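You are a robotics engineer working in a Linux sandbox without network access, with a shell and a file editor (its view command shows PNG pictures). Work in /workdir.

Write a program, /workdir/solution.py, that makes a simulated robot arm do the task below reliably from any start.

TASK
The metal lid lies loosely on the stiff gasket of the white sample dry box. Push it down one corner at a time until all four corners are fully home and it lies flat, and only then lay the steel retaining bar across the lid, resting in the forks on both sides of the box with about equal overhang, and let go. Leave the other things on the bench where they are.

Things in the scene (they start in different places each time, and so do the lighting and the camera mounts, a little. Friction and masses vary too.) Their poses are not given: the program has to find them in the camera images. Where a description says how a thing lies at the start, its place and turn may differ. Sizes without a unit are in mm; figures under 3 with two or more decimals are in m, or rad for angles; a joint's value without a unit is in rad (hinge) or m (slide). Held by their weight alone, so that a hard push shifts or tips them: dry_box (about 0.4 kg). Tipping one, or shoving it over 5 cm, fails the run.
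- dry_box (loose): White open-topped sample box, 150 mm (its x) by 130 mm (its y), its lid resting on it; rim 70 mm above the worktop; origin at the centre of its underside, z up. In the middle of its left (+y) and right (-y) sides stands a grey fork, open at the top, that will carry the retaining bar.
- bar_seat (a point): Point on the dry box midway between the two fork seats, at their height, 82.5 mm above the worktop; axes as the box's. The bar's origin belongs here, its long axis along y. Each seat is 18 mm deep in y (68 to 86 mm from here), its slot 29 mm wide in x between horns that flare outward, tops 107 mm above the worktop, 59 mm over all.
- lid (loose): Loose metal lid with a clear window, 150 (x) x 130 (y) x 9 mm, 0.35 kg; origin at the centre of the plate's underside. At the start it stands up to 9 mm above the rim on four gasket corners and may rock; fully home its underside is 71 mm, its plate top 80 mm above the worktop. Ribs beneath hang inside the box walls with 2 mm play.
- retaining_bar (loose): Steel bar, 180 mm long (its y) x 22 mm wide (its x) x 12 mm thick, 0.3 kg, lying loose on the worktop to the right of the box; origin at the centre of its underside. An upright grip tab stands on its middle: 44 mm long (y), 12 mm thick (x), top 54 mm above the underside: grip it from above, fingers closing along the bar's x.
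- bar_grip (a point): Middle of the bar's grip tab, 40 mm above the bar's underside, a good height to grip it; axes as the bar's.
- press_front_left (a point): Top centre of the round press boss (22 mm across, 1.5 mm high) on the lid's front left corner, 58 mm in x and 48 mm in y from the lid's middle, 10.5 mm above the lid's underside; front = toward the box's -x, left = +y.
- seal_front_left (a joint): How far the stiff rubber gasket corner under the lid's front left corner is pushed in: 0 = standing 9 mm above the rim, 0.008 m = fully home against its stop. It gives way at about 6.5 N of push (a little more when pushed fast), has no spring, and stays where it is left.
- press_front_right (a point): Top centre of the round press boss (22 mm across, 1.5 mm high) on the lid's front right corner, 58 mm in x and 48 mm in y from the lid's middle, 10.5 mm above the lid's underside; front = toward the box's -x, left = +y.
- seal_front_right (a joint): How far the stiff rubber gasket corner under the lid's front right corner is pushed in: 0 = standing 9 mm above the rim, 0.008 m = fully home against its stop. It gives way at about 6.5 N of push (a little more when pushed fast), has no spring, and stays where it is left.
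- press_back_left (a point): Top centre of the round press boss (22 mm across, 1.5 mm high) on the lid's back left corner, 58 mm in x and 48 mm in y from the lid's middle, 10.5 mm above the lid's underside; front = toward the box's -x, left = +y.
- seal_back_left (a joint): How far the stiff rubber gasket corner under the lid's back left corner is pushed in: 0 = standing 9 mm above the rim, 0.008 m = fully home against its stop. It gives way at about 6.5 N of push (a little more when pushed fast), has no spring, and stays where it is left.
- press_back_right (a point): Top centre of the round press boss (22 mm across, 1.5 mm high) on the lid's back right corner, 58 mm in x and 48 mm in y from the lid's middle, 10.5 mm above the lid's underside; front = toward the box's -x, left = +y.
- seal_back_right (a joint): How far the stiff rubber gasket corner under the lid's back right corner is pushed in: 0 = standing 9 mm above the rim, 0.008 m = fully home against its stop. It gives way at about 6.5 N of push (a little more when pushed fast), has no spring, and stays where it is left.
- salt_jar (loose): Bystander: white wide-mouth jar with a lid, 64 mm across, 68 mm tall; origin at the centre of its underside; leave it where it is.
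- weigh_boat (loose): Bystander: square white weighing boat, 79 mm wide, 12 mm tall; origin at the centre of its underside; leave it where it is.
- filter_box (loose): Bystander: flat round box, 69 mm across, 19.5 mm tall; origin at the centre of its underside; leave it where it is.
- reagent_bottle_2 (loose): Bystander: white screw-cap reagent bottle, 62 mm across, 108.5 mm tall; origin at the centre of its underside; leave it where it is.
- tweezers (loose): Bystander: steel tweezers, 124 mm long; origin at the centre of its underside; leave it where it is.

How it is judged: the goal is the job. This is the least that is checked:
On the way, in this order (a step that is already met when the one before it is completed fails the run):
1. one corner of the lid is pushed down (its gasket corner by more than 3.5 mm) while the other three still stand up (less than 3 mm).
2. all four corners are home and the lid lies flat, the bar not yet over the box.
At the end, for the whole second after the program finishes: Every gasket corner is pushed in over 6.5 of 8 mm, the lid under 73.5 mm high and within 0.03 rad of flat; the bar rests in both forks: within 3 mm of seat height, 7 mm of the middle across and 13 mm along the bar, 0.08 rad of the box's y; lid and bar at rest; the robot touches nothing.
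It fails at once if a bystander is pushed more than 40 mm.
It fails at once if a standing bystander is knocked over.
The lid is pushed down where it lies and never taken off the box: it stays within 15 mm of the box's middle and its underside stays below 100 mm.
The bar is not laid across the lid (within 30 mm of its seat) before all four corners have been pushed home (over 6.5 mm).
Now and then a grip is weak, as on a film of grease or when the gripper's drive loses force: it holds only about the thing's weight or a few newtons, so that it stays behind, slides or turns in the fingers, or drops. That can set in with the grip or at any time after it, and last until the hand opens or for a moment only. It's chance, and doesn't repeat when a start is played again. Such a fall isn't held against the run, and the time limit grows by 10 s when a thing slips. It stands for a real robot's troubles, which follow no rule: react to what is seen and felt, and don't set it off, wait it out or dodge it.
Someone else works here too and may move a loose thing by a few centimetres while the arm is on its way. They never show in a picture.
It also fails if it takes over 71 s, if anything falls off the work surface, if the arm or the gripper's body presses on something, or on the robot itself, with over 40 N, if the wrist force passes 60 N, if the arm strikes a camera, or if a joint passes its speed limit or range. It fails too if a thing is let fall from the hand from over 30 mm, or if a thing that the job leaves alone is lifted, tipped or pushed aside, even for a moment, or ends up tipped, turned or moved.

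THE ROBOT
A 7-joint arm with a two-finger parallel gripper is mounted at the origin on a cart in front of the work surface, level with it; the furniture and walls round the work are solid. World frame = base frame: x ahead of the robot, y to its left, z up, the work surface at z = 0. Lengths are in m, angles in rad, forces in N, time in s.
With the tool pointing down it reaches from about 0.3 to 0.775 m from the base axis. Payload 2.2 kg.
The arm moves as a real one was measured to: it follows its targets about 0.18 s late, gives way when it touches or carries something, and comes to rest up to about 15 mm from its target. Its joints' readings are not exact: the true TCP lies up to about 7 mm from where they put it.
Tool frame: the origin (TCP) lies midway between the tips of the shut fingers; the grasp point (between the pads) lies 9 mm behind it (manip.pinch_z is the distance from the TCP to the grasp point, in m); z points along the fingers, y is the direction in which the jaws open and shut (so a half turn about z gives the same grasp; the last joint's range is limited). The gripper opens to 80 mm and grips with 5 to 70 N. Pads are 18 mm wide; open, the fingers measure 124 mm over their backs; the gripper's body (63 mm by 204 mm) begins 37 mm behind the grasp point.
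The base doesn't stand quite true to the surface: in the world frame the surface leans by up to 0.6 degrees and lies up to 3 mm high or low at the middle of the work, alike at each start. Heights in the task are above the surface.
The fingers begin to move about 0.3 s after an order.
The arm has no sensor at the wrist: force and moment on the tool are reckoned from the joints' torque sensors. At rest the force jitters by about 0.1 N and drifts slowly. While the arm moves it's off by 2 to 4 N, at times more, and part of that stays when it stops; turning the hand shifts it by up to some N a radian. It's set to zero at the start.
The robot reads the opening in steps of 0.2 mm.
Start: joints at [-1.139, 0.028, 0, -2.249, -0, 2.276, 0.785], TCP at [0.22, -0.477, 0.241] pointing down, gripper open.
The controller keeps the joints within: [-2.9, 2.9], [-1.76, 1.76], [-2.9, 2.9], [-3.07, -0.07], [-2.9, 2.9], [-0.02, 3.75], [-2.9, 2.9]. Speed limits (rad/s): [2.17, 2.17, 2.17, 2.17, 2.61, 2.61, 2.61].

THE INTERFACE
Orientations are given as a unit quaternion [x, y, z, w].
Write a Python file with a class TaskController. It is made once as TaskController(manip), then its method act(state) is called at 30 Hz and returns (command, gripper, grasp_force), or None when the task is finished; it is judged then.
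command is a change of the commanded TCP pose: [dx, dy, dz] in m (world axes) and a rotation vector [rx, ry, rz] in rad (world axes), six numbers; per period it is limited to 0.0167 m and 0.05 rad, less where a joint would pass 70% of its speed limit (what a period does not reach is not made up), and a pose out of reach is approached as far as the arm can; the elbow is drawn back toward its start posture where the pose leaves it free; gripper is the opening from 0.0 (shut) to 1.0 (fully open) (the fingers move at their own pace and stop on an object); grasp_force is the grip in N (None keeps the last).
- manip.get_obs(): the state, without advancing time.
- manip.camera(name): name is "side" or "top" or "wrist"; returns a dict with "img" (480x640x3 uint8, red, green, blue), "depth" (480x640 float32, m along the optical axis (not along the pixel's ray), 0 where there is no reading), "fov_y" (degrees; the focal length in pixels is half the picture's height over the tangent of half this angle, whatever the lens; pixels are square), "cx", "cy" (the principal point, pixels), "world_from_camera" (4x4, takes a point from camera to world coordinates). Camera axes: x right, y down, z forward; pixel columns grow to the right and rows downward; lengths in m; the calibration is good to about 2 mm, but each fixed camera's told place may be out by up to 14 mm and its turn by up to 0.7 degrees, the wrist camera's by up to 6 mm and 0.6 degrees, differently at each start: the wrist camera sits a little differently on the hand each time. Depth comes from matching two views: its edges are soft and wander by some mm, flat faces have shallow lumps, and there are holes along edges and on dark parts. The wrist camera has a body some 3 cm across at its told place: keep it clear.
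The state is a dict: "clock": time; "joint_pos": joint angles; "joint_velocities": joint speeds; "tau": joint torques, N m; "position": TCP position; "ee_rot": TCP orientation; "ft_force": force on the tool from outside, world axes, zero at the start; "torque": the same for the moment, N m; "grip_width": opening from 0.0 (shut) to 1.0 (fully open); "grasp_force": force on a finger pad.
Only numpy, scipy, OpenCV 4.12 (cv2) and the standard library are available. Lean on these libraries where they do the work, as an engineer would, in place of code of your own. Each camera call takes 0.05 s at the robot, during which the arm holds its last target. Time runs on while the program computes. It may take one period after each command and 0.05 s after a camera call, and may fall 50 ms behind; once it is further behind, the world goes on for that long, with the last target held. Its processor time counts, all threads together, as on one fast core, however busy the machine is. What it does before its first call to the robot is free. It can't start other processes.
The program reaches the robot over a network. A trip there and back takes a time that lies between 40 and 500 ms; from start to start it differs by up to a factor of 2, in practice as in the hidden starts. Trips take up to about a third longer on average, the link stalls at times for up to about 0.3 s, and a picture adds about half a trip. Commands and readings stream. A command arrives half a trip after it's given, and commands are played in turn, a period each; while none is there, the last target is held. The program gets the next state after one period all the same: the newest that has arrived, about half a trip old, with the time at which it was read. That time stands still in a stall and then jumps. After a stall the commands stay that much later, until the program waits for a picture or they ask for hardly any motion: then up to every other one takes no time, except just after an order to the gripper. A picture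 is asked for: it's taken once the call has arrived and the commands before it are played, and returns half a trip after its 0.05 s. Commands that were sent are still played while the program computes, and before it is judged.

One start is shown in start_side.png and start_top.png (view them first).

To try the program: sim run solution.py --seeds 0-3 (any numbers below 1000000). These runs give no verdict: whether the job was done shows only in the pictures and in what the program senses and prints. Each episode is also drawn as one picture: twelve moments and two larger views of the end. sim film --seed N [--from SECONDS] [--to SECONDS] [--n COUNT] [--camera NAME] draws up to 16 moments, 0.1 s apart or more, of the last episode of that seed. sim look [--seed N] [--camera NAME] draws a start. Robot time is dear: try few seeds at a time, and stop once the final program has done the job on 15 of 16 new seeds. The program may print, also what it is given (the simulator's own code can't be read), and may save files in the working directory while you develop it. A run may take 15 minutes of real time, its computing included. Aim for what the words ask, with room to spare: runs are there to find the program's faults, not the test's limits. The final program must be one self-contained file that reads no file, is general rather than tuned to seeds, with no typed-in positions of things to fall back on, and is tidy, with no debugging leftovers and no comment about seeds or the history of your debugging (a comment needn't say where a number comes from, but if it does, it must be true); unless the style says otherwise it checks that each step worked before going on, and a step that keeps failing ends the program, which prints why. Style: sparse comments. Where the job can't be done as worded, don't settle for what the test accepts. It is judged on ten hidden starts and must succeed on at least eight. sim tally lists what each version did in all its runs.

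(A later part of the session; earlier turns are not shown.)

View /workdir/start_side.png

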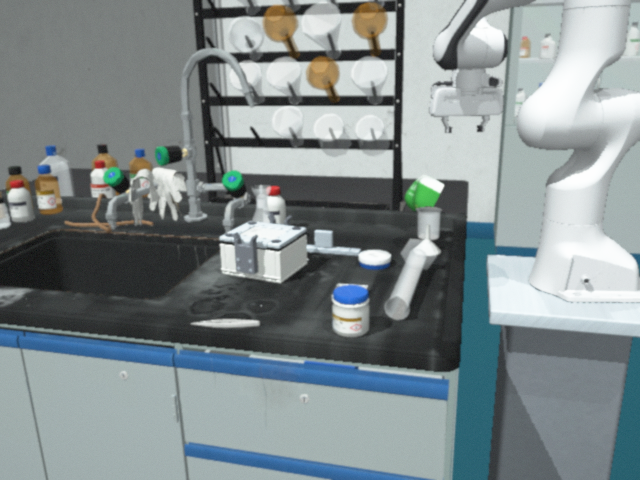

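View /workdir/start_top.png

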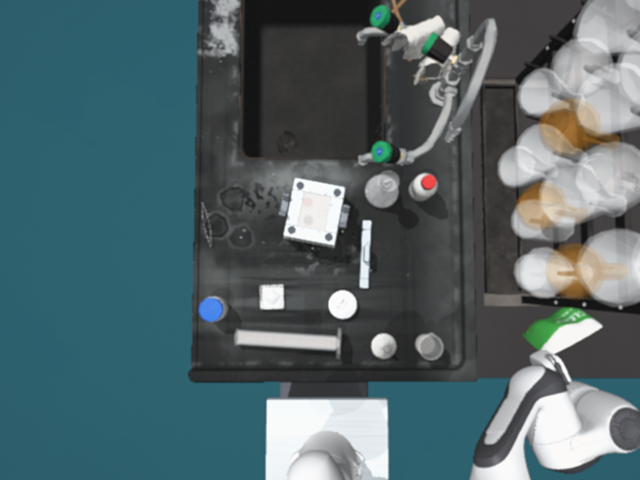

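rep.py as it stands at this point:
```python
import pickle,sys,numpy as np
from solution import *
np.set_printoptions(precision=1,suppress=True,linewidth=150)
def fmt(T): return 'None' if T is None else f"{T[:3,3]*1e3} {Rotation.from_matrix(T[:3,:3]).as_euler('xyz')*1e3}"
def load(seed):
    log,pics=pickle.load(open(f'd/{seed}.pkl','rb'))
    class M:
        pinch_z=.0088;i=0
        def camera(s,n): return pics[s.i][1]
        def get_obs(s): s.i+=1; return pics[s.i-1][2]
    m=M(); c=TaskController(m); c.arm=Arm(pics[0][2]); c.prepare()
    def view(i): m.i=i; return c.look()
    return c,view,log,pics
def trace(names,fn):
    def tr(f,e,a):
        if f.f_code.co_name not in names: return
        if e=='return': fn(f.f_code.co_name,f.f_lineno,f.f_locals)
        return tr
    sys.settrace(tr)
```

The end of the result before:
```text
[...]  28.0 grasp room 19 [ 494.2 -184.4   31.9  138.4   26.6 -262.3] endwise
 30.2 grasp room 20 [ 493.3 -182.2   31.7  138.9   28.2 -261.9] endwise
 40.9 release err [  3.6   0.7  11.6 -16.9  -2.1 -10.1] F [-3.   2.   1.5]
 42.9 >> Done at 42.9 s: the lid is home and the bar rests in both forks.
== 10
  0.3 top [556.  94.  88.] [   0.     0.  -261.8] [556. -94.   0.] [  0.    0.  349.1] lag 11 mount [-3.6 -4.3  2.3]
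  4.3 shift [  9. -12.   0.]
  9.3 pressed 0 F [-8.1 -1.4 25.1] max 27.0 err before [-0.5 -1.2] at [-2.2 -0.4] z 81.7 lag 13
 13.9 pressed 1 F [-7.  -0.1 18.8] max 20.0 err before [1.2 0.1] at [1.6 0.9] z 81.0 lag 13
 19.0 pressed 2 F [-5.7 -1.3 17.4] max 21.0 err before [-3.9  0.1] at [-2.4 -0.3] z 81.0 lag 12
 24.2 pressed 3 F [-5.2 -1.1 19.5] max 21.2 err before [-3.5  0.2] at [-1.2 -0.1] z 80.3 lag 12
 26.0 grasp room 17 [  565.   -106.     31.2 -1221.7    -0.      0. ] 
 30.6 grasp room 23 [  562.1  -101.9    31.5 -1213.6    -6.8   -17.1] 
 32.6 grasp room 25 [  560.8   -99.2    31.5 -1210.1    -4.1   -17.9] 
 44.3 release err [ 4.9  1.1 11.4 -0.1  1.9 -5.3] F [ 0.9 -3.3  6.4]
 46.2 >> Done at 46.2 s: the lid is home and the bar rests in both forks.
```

```bash
cd /workdir; tail -14 d/8.txt; sed -n 16,40p d/7.txt; cat > t3.py <<'E'
from rep import *
for seed,a,b in ((8,35.5,41.2),(6,37,42)):
  log,pics=pickle.load(open(f'd/{seed}.pkl','rb'))
  for l in log[::3]:
    if a<l['clock']<b: print('%.2f'%l['clock'],'ref',l['ref'][:3]*1e3,'cmd',l['cp']*1e3,'pos',l['position']*1e3,'F',l['ft_force'],'%.0f'%(l['grip_width']*80))
  print()
c,view,log,pics=load(8); v=view(7); c.lid=fit_lid(v,c.lid); P=to_local(c.lid,v.points)*1e3; P=P[(abs(P[:,1]-77)<7)&(abs(P[:,0])<35)]
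for x in range(0,32,2): k=abs(abs(P[:,0])-x)<1; print(x,np.percentile(P[k,2],[30,50,90])+80 if k.any() else '')
E
python3 t3.py
```

```text
 28.6 find_bar [ 466.9 -185.8   -0.6] [   7.1   14.6 2715.8] 
 28.6 grasp room 50 [ 466.6 -185.4   30.6 1144.9  -12.4  -10.3] 
 30.7 find_bar [ 466.7 -182.2   -0.5] [   2.4   14.9 2714.1] 
 30.7 grasp room 50 [ 466.3 -181.9   30.7 1143.3   -8.4  -12.6] 
 34.6 find_held_bar [ 0.5  0.4 32.7] [ 3137.      0.4 -1573. ] 
 37.5 fit_lid [546.7 102.2  82.1] [ -5.6 -20.5 179.6] 
 37.5 find_held_bar [ 0.3  0.6 32.3] [ 3141.3   -28.2 -1571.4] 
 38.5 fit_lid [546.5 102.5  82. ] [ -6.  -19.3 179.5] 
 38.5 find_held_bar [ 0.4  0.6 32.6] [ 3135.6    -1.6 -1576.7] 
 40.5 release err [ 7.2  1.2 23.6  3.6 -6.1 -7.9] F [ 2.4  9.2 14.2]
 42.5 find_bar [549.2 101.5  84.6] [ -7.  -32.1 176.7] 
 42.5 fit_lid [547.5 101.6  82.2] [ -6.5 -19.8 179.3] 
 42.5 seat 0.44 [ 2.6 -0.4 -0.2] [ -0.5 -12.2  -1. ]
 42.5 >> Done at 42.5 s: the lid is home and the bar rests in both forks.
 25.7 fit_lid [587.3 145.5  82.5] [  -7.1  -18.  -143.3] 
 25.7 fork_offset [0.2 0.  0. ] [ 0.   0.  -0.6] 
 25.7 grasp room 14 [ 491.  -192.    31.2  261.8   -0.    -0. ] 
 28.6 find_bar [ 488.7 -191.5   -0.4] [   0.5   11.4 1810.4] 
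 28.6 grasp room 12 [ 488.6 -191.1   30.8  239.6  -11.2   -2.2] 
 30.6 find_bar [ 489.7 -188.3   -0.6] [  -1.6    8.4 1816.5] 
 30.6 grasp room 50 [  489.5  -188.     30.6 -1325.     -7.7    -3.6] endwise
 34.2 find_bar [ 489.9 -187.6   -0.4] [  -6.4    3.5 1816.9] 
 34.2 grasp room 50 [  489.7  -187.5    30.8 -1324.7    -1.8    -7.1] endwise
 37.7 find_held_bar [-0.8 -0.5 33.1] [3141.3   10.5 3141.2] 
 41.0 fit_lid [586.2 145.7  82.4] [   1.   -13.5 -141.6] 
 41.0 find_held_bar [-0.8 -0.1 33.3] [3140.1   10.2 3138.2] 
 42.3 fit_lid [586.3 146.2  82.4] [   1.4  -12.  -144.1] 
 42.3 find_held_bar [-0.7 -0.2 33.1] [3136.3    7.6 3138.9] 
 44.4 release err [ 5.4  1.  11.5  1.6  1.1 -3.3] F [-2.6  0.5  5. ]
 46.9 find_bar [589.4 145.4  85.1] [   0.1   11.7 2997.2] 
 46.9 fit_lid [586.8 144.9  82.6] [   0.3  -13.1 -142.9] 
 46.9 seat 0.40 [ 2.3  0.9 -0. ] [   0.4   -1.4 3140.7]
 46.9 >> Done at 46.9 s: the lid is home and the bar rests in both forks.
35.58 ref [ 475.5 -148.9  166.7] cmd [ 477.5 -149.9  165. ] pos [ 475.8 -181.7  140.2] F [ 9.9  6.7 -4. ] 12
35.67 ref [ 481.5 -127.4  166.7] cmd [ 483.4 -128.4  165.2] pos [ 476.6 -177.5  152.6] F [ 9.6  5.8 -3.7] 12
35.77 ref [ 488.5 -102.5  166.7] cmd [ 490.1 -103.4  165.3] pos [ 479.2 -168.8  158.2] F [10.9  5.9 -1.6] 12
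35.88 ref [496.1 -75.2 166.7] cmd [497.6 -76.  165.5] pos [ 484.7 -150.8  159.2] F [10.7  7.  -3.1] 12
35.98 ref [504.  -46.6 166.7] cmd [505.4 -47.4 165.6] pos [ 490.6 -126.3  158.4] F [ 9.4  6.  -2.4] 12
36.08 ref [512.1 -17.8 166.7] cmd [513.2 -18.5 165.7] pos [ 495.5 -104.2  158.3] F [ 9.7  7.  -4.8] 12
36.17 ref [519.9  10.1 166.7] cmd [520.8   9.6 165.9] pos [500.4 -77.7 158.4] F [ 8.   8.5 -2.4] 12
36.27 ref [527.1  36.2 166.7] cmd [527.9  35.7 166. ] pos [504.2 -48.8 158.6] F [10.   6.5 -6.3] 12
36.38 ref [533.5  59.2 166.7] cmd [534.2  58.9 166.2] pos [507.8 -19.2 159.7] F [ 9.5  8.6 -4.9] 12
36.48 ref [538.8  78.2 166.7] cmd [539.3  78.  166.3] pos [512.8   9.3 161.3] F [ 9.6  9.4 -5. ] 12
36.58 ref [542.7  92.1 166.7] cmd [543.   91.9 166.5] pos [518.8  37.7 162.7] F [ 9.5  9.3 -4.7] 12
36.67 ref [544.8  99.7 166.7] cmd [545.   99.7 166.6] pos [523.8  58.6 163.2] F [ 9.2  8.8 -5.3] 12
36.77 ref [545.2 100.9 166.7] cmd [545.2 100.9 166.7] pos [528.8  77.6 163.1] F [ 6.8  8.6 -4.7] 12
36.88 ref [545.2 100.9 166.7] cmd [545.2 100.9 166.7] pos [532.9  91.7 162.6] F [ 8.2 10.5 -3.5] 12
36.98 ref [545.2 100.9 166.7] cmd [545.2 100.9 166.7] pos [536.  100.7 161.8] F [ 8.6  9.5 -3.8] 12
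37.07 ref [545.2 100.9 166.7] cmd [547.9 100.3 168.6] pos [537.2 103.5 161.2] F [ 8.4 11.2 -5.5] 12
37.17 ref [545.2 100.9 166.7] cmd [549.9  99.3 170.4] pos [538.1 103.6 160.9] F [ 8.9 10.3 -4.5] 12
37.27 ref [545.2 100.9 166.7] cmd [550.7  99.2 171.3] pos [538.8 102.4 161. ] F [ 8.4  9.4 -6.1] 12
37.63 ref [545.2 100.9 165.8] cmd [551.   99.6 170.6] pos [544.1 100.1 166.2] F [ 7.9  8.6 -4.9] 12
37.73 ref [545.2 101.1 162. ] cmd [551.1  99.8 166.8] pos [544.3 100.4 166.5] F [ 6.8  9.6 -4.9] 12
37.84 ref [545.3 101.4 156.6] cmd [551.4 100.1 161.4] pos [544.2 100.6 166. ] F [ 6.   9.8 -4.5] 12
37.94 ref [545.4 101.7 151.6] cmd [551.7 100.4 156.4] pos [544.  100.7 164.4] F [ 6.9 10.1 -4.7] 12
38.03 ref [545.4 101.8 148.6] cmd [552.1 100.5 153.4] pos [543.7 100.8 161.4] F [ 9.5 10.6 -4. ] 12
38.12 ref [545.5 101.9 148.4] cmd [552.5 100.6 153.1] pos [543.4 101.  157. ] F [ 8.1 11.6 -3.3] 12
38.24 ref [545.5 101.9 148.4] cmd [552.8 100.6 153.1] pos [543.5 101.1 151.2] F [ 8.9 10.5 -3.5] 12
38.33 ref [545.4 101.9 148.1] cmd [552.9 100.7 152.9] pos [544.1 101.2 148. ] F [ 8.5 12.9 -4.4] 12
38.67 ref [545.3 101.9 145.3] cmd [552.3 100.8 150.1] pos [546.5 101.6 147.2] F [ 9.6 10.3 -3.9] 12
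38.77 ref [545.  102.  140.5] cmd [551.7 100.8 145.3] pos [546.7 101.7 147.3] F [ 9.4 10.3 -4.6] 12
38.87 ref [544.7 102.1 135.5] cmd [551.3 100.9 140.3] pos [546.6 101.5 147. ] F [ 8.5 10.2 -3.2] 12
38.96 ref [544.4 102.1 131.8] cmd [551.  101.  136.6] pos [546.3 101.4 145.6] F [ 9.3 10.7 -3.7] 12
39.07 ref [544.4 102.1 131. ] cmd [550.5 101.  135.8] pos [547.1 101.7 142.3] F [ 9.3 11.3 -1.9] 12
39.17 ref [544.4 102.1 131. ] cmd [549.4 101.  135.8] pos [548.4 102.2 138. ] F [ 8.8 11.8 -4.5] 12
39.27 ref [544.4 102.1 131. ] cmd [548.1 101.  135.8] pos [549.4 102.6 133.6] F [ 8.5 11.3 -4.2] 12
39.38 ref [544.4 102.1 131. ] cmd [547.  100.9 135.8] pos [549.7 102.7 131.5] F [ 6.9 11.2 -2.7] 12
39.48 ref [544.4 102.1 128.8] cmd [547.  100.9 133.6] pos [549.4 102.8 130.9] F [ 7.4 10.4 -2. ] 12
39.58 ref [544.4 102.1 124. ] cmd [547.  100.9 128.8] pos [549.1 103.  130.4] F [ 6.2 10.6 -2.6] 12
39.67 ref [544.4 102.1 119.2] cmd [547.  100.9 124. ] pos [548.6 103.  129.7] F [ 6.4  8.7 -2. ] 12
39.77 ref [544.4 102.1 117. ] cmd [547.  100.9 121.8] pos [548.7 102.8 129.2] F [5.  8.9 1.5] 12
39.80 ref [543.7 102.  114.4] cmd [546.2 100.7 119.2] pos [548.7 102.7 129.1] F [4.1 9.  3.6] 12
39.97 ref [542.2 101.7 109.2] cmd [544.8 100.5 114. ] pos [548.8 102.8 128.9] F [2.6 8.7 7.4] 12
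40.07 ref [541.2 101.5 105.3] cmd [543.8 100.3 110.1] pos [548.8 102.8 128.9] F [2.9 8.7 7.5] 12
40.17 ref [541.1 101.5 105. ] cmd [543.7 100.2 109.8] pos [548.7 102.8 128.8] F [2.8 8.5 9.7] 12
40.27 ref [541.1 101.5 105. ] cmd [543.7 100.2 109.8] pos [548.6 102.7 128.7] F [ 2.3  8.7 13.1] 12
40.38 ref [541.1 101.5 105. ] cmd [543.7 100.2 109.8] pos [548.4 102.7 128.6] F [ 2.   8.6 14.7] 12
40.47 ref [541.1 101.5 105. ] cmd [543.7 100.2 109.8] pos [548.3 102.7 128.6] F [ 2.4  9.2 14.2] 12
40.57 ref [541.1 101.5 105. ] cmd [543.7 100.2 109.8] pos [548.2 102.7 128.6] F [ 2.7  9.6 14.4] 12
40.66 ref [541.1 101.5 105. ] cmd [543.7 100.2 109.8] pos [548.2 102.7 128.6] F [ 2.4  9.4 14.4] 12
40.77 ref [541.1 101.5 105. ] cmd [543.7 100.2 109.8] pos [548.2 102.7 128.6] F [ 2.5  9.4 14.2] 12
40.87 ref [541.1 101.5 105. ] cmd [543.7 100.2 109.8] pos [548.2 102.7 128.6] F [ 2.6  9.5 14.3] 12
40.98 ref [541.1 101.5 105. ] cmd [543.7 100.2 109.8] pos [548.1 102.7 128.5] F [5.3 9.8 7.1] 12
41.08 ref [541.1 101.5 105. ] cmd [543.7 100.2 109.8] pos [546.5 102.1 124.1] F [ 5.9 12.   2.6] 19
41.17 ref [541.1 101.5 105.6] cmd [543.5 100.3 110.2] pos [544.5 101.5 118.3] F [ 6.2 10.   2.6] 28

37.04 ref [511.7 100.4 166.7] cmd [512.1  99.9 166.2] pos [515.2 -23.6 157.7] F [-6.4 -6.2 -2.6] 12
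37.14 ref [512.3 117.1 166.7] cmd [512.6 116.7 166.3] pos [515.7   9.9 158. ] F [-8.3 -5.8 -1.8] 12
37.24 ref [512.8 129.3 166.7] cmd [513.  129.  166.4] pos [514.3  41.3 158.4] F [-5.3 -7.1 -3.3] 12
37.33 ref [513.  136.5 166.7] cmd [513.1 136.4 166.6] pos [511.8  66.  158.7] F [-6.7 -6.2 -2.5] 12
37.44 ref [513.1 138.2 166.7] cmd [513.1 138.2 166.7] pos [508.4  89.9 159.1] F [-7.2 -6.7 -0. ] 12
37.54 ref [513.1 138.2 166.7] cmd [513.1 138.2 166.7] pos [506.2 107.8 160.2] F [-9.  -5.8 -3.4] 12
37.65 ref [513.1 138.2 166.7] cmd [513.1 138.2 166.7] pos [505.2 123.  162.2] F [-6.6 -8.  -3. ] 12
37.74 ref [513.1 138.2 166.7] cmd [513.1 138.2 166.7] pos [505.1 132.4 163.7] F [-6.4 -8.4 -3.4] 12
37.84 ref [513.1 138.2 166.7] cmd [516.9 138.2 167.7] pos [505.1 138.7 164.3] F [-5.9 -6.  -3.7] 12
37.95 ref [513.1 138.2 166.7] cmd [518.8 137.7 168.3] pos [505.3 140.9 164.2] F [-6.4 -7.8 -1.8] 12
38.02 ref [513.1 138.2 166.7] cmd [519.6 136.9 168.7] pos [505.6 140.5 163.9] F [-4.8 -8.4 -1.8] 12
38.58 ref [513.  138.3 164.8] cmd [519.5 137.2 166.8] pos [513.6 137.4 165. ] F [-8.6 -6.1 -1.6] 12
38.68 ref [512.8 138.6 160.3] cmd [519.1 137.7 162.3] pos [513.9 137.3 164.9] F [-7.9 -6.6 -1.6] 12
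38.77 ref [512.6 139.  155. ] cmd [518.8 138.1 157. ] pos [513.8 137.3 164.4] F [-7.3 -7.5 -1.3] 12
38.88 ref [512.4 139.2 150.5] cmd [518.6 138.4 152.5] pos [513.2 137.5 162.8] F [-7.9 -6.1 -1.6] 12
38.98 ref [512.3 139.4 148.7] cmd [518.8 138.6 150.7] pos [512.  137.8 159.3] F [-8.4 -7.   0.2] 12
39.08 ref [512.3 139.4 148.7] cmd [519.2 138.6 150.7] pos [511.3 138.3 155. ] F [-7.3 -7.1 -2.4] 12
39.18 ref [512.3 139.4 148.5] cmd [519.3 138.6 150.4] pos [511.4 138.8 150.8] F [-6.8 -8.3 -3.4] 12
39.51 ref [512.3 139.4 145.6] cmd [519.1 138.6 147.6] pos [512.8 139.1 147.1] F [-8.7 -7.6 -1.8] 12
39.61 ref [512.4 139.4 140.8] cmd [519.1 138.7 142.8] pos [512.9 139.1 147.2] F [-9.8 -8.4 -2.1] 12
39.70 ref [512.5 139.5 135.7] cmd [519.1 138.7 137.7] pos [513.3 139.1 147.1] F [-9.5 -7.9 -1.5] 12
39.80 ref [512.6 139.5 132. ] cmd [518.9 138.7 134. ] pos [513.7 139.2 145.6] F [-7.2 -8.  -2.1] 12
39.90 ref [512.6 139.5 131.1] cmd [518.5 138.7 133.1] pos [514.1 139.4 142.1] F [-6.3 -6.7 -1.4] 12
40.00 ref [512.6 139.5 131.1] cmd [518.2 138.7 133.1] pos [514.  139.5 137.2] F [-7.1 -7.9 -2.3] 12
40.10 ref [512.6 139.5 131.1] cmd [518.2 138.7 133.1] pos [513.8 139.5 132.7] F [-6.6 -6.9 -1.5] 12
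40.20 ref [512.6 139.5 131.1] cmd [518.1 138.7 133.1] pos [513.7 139.5 130.2] F [-7.5 -6.6 -1.5] 12
40.30 ref [512.6 139.5 130.1] cmd [518.  138.7 132.1] pos [513.8 139.5 129.7] F [-8.  -5.8 -1. ] 12
40.40 ref [512.6 139.5 125.9] cmd [518.  138.7 127.8] pos [514.1 139.5 129.7] F [-8.2 -6.1 -1.8] 12
40.50 ref [512.6 139.5 120.7] cmd [518.  138.7 122.7] pos [514.3 139.6 129.7] F [-8.4 -6.2 -1.4] 12
40.60 ref [512.6 139.5 117.4] cmd [518.  138.7 119.4] pos [514.5 139.6 129.3] F [-7.5 -5.5 -0.9] 12
40.71 ref [512.3 139.4 115.9] cmd [517.7 138.6 117.9] pos [514.8 139.6 126.7] F [-5.9 -7.4 -2.3] 12
40.75 ref [511.  139.  111.1] cmd [516.4 138.3 113.1] pos [514.9 139.7 125. ] F [-7.3 -7.8 -2.9] 12
40.90 ref [509.7 138.7 106.4] cmd [515.1 137.9 108.4] pos [514.7 139.6 118.7] F [-7.3 -6.5 -3.5] 12
41.00 ref [509.4 138.6 105.1] cmd [514.8 137.8 107.1] pos [515.1 139.6 116.8] F [-8.3 -8.4  2. ] 12
41.10 ref [509.4 138.6 105.1] cmd [514.8 137.8 107.1] pos [515.3 139.6 116.8] F [-9.8 -8.6  2.4] 12
41.20 ref [509.4 138.6 105.1] cmd [514.8 137.8 107.1] pos [515.4 139.7 116.7] F [-9.8 -9.   5. ] 12
41.30 ref [509.4 138.6 105.1] cmd [514.8 137.8 107.1] pos [515.6 139.8 116.7] F [-9.5 -9.5  5.4] 12
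41.40 ref [509.4 138.6 105.1] cmd [514.8 137.8 107.1] pos [515.8 139.8 116.7] F [-9.5 -9.8  5.2] 12
41.50 ref [509.4 138.6 105.1] cmd [514.8 137.8 107.1] pos [515.9 139.8 116.7] F [-9.9 -9.4  5.1] 12
41.60 ref [509.4 138.6 105.1] cmd [514.8 137.8 107.1] pos [516.  139.8 116.7] F [-10.1  -9.3   4.9] 12
41.69 ref [509.4 138.6 105.1] cmd [514.8 137.8 107.1] pos [516.  139.9 116.7] F [-9.9 -9.3  4.9] 12
41.80 ref [509.4 138.6 105.1] cmd [514.8 137.8 107.1] pos [516.1 139.9 116.7] F [-9.5 -8.7  5. ] 12
41.90 ref [509.4 138.6 105.1] cmd [514.8 137.8 107.1] pos [516.2 139.7 115.8] F [-7.4 -9.1  0. ] 16
41.98 ref [509.4 138.6 105.1] cmd [514.8 137.8 107.1] pos [516.2 139.5 113.7] F [-7.8 -7.4 -0.2] 24

0 [82.  82.3 83.2]
2 [82.3 82.7 83.6]
4 [82.2 82.6 83.4]
6 [82.2 82.5 83.4]
8 [82.1 82.5 83.4]
10 [82.1 82.5 83.4]
12 [82.2 82.7 85.5]
14 [82.9 84.6 94.6]
16 [91.8 94.1 96.8]
18 [ 97.4  98.7 101. ]
20 [100.2 101.1 103.2]
22 [103.3 104.4 105.8]
24 [105.2 105.6 106.8]
26 [104.9 105.3 106.2]
28 [104.2 104.3 105.6]
30 [ 97.6  98.7 101.7]
```

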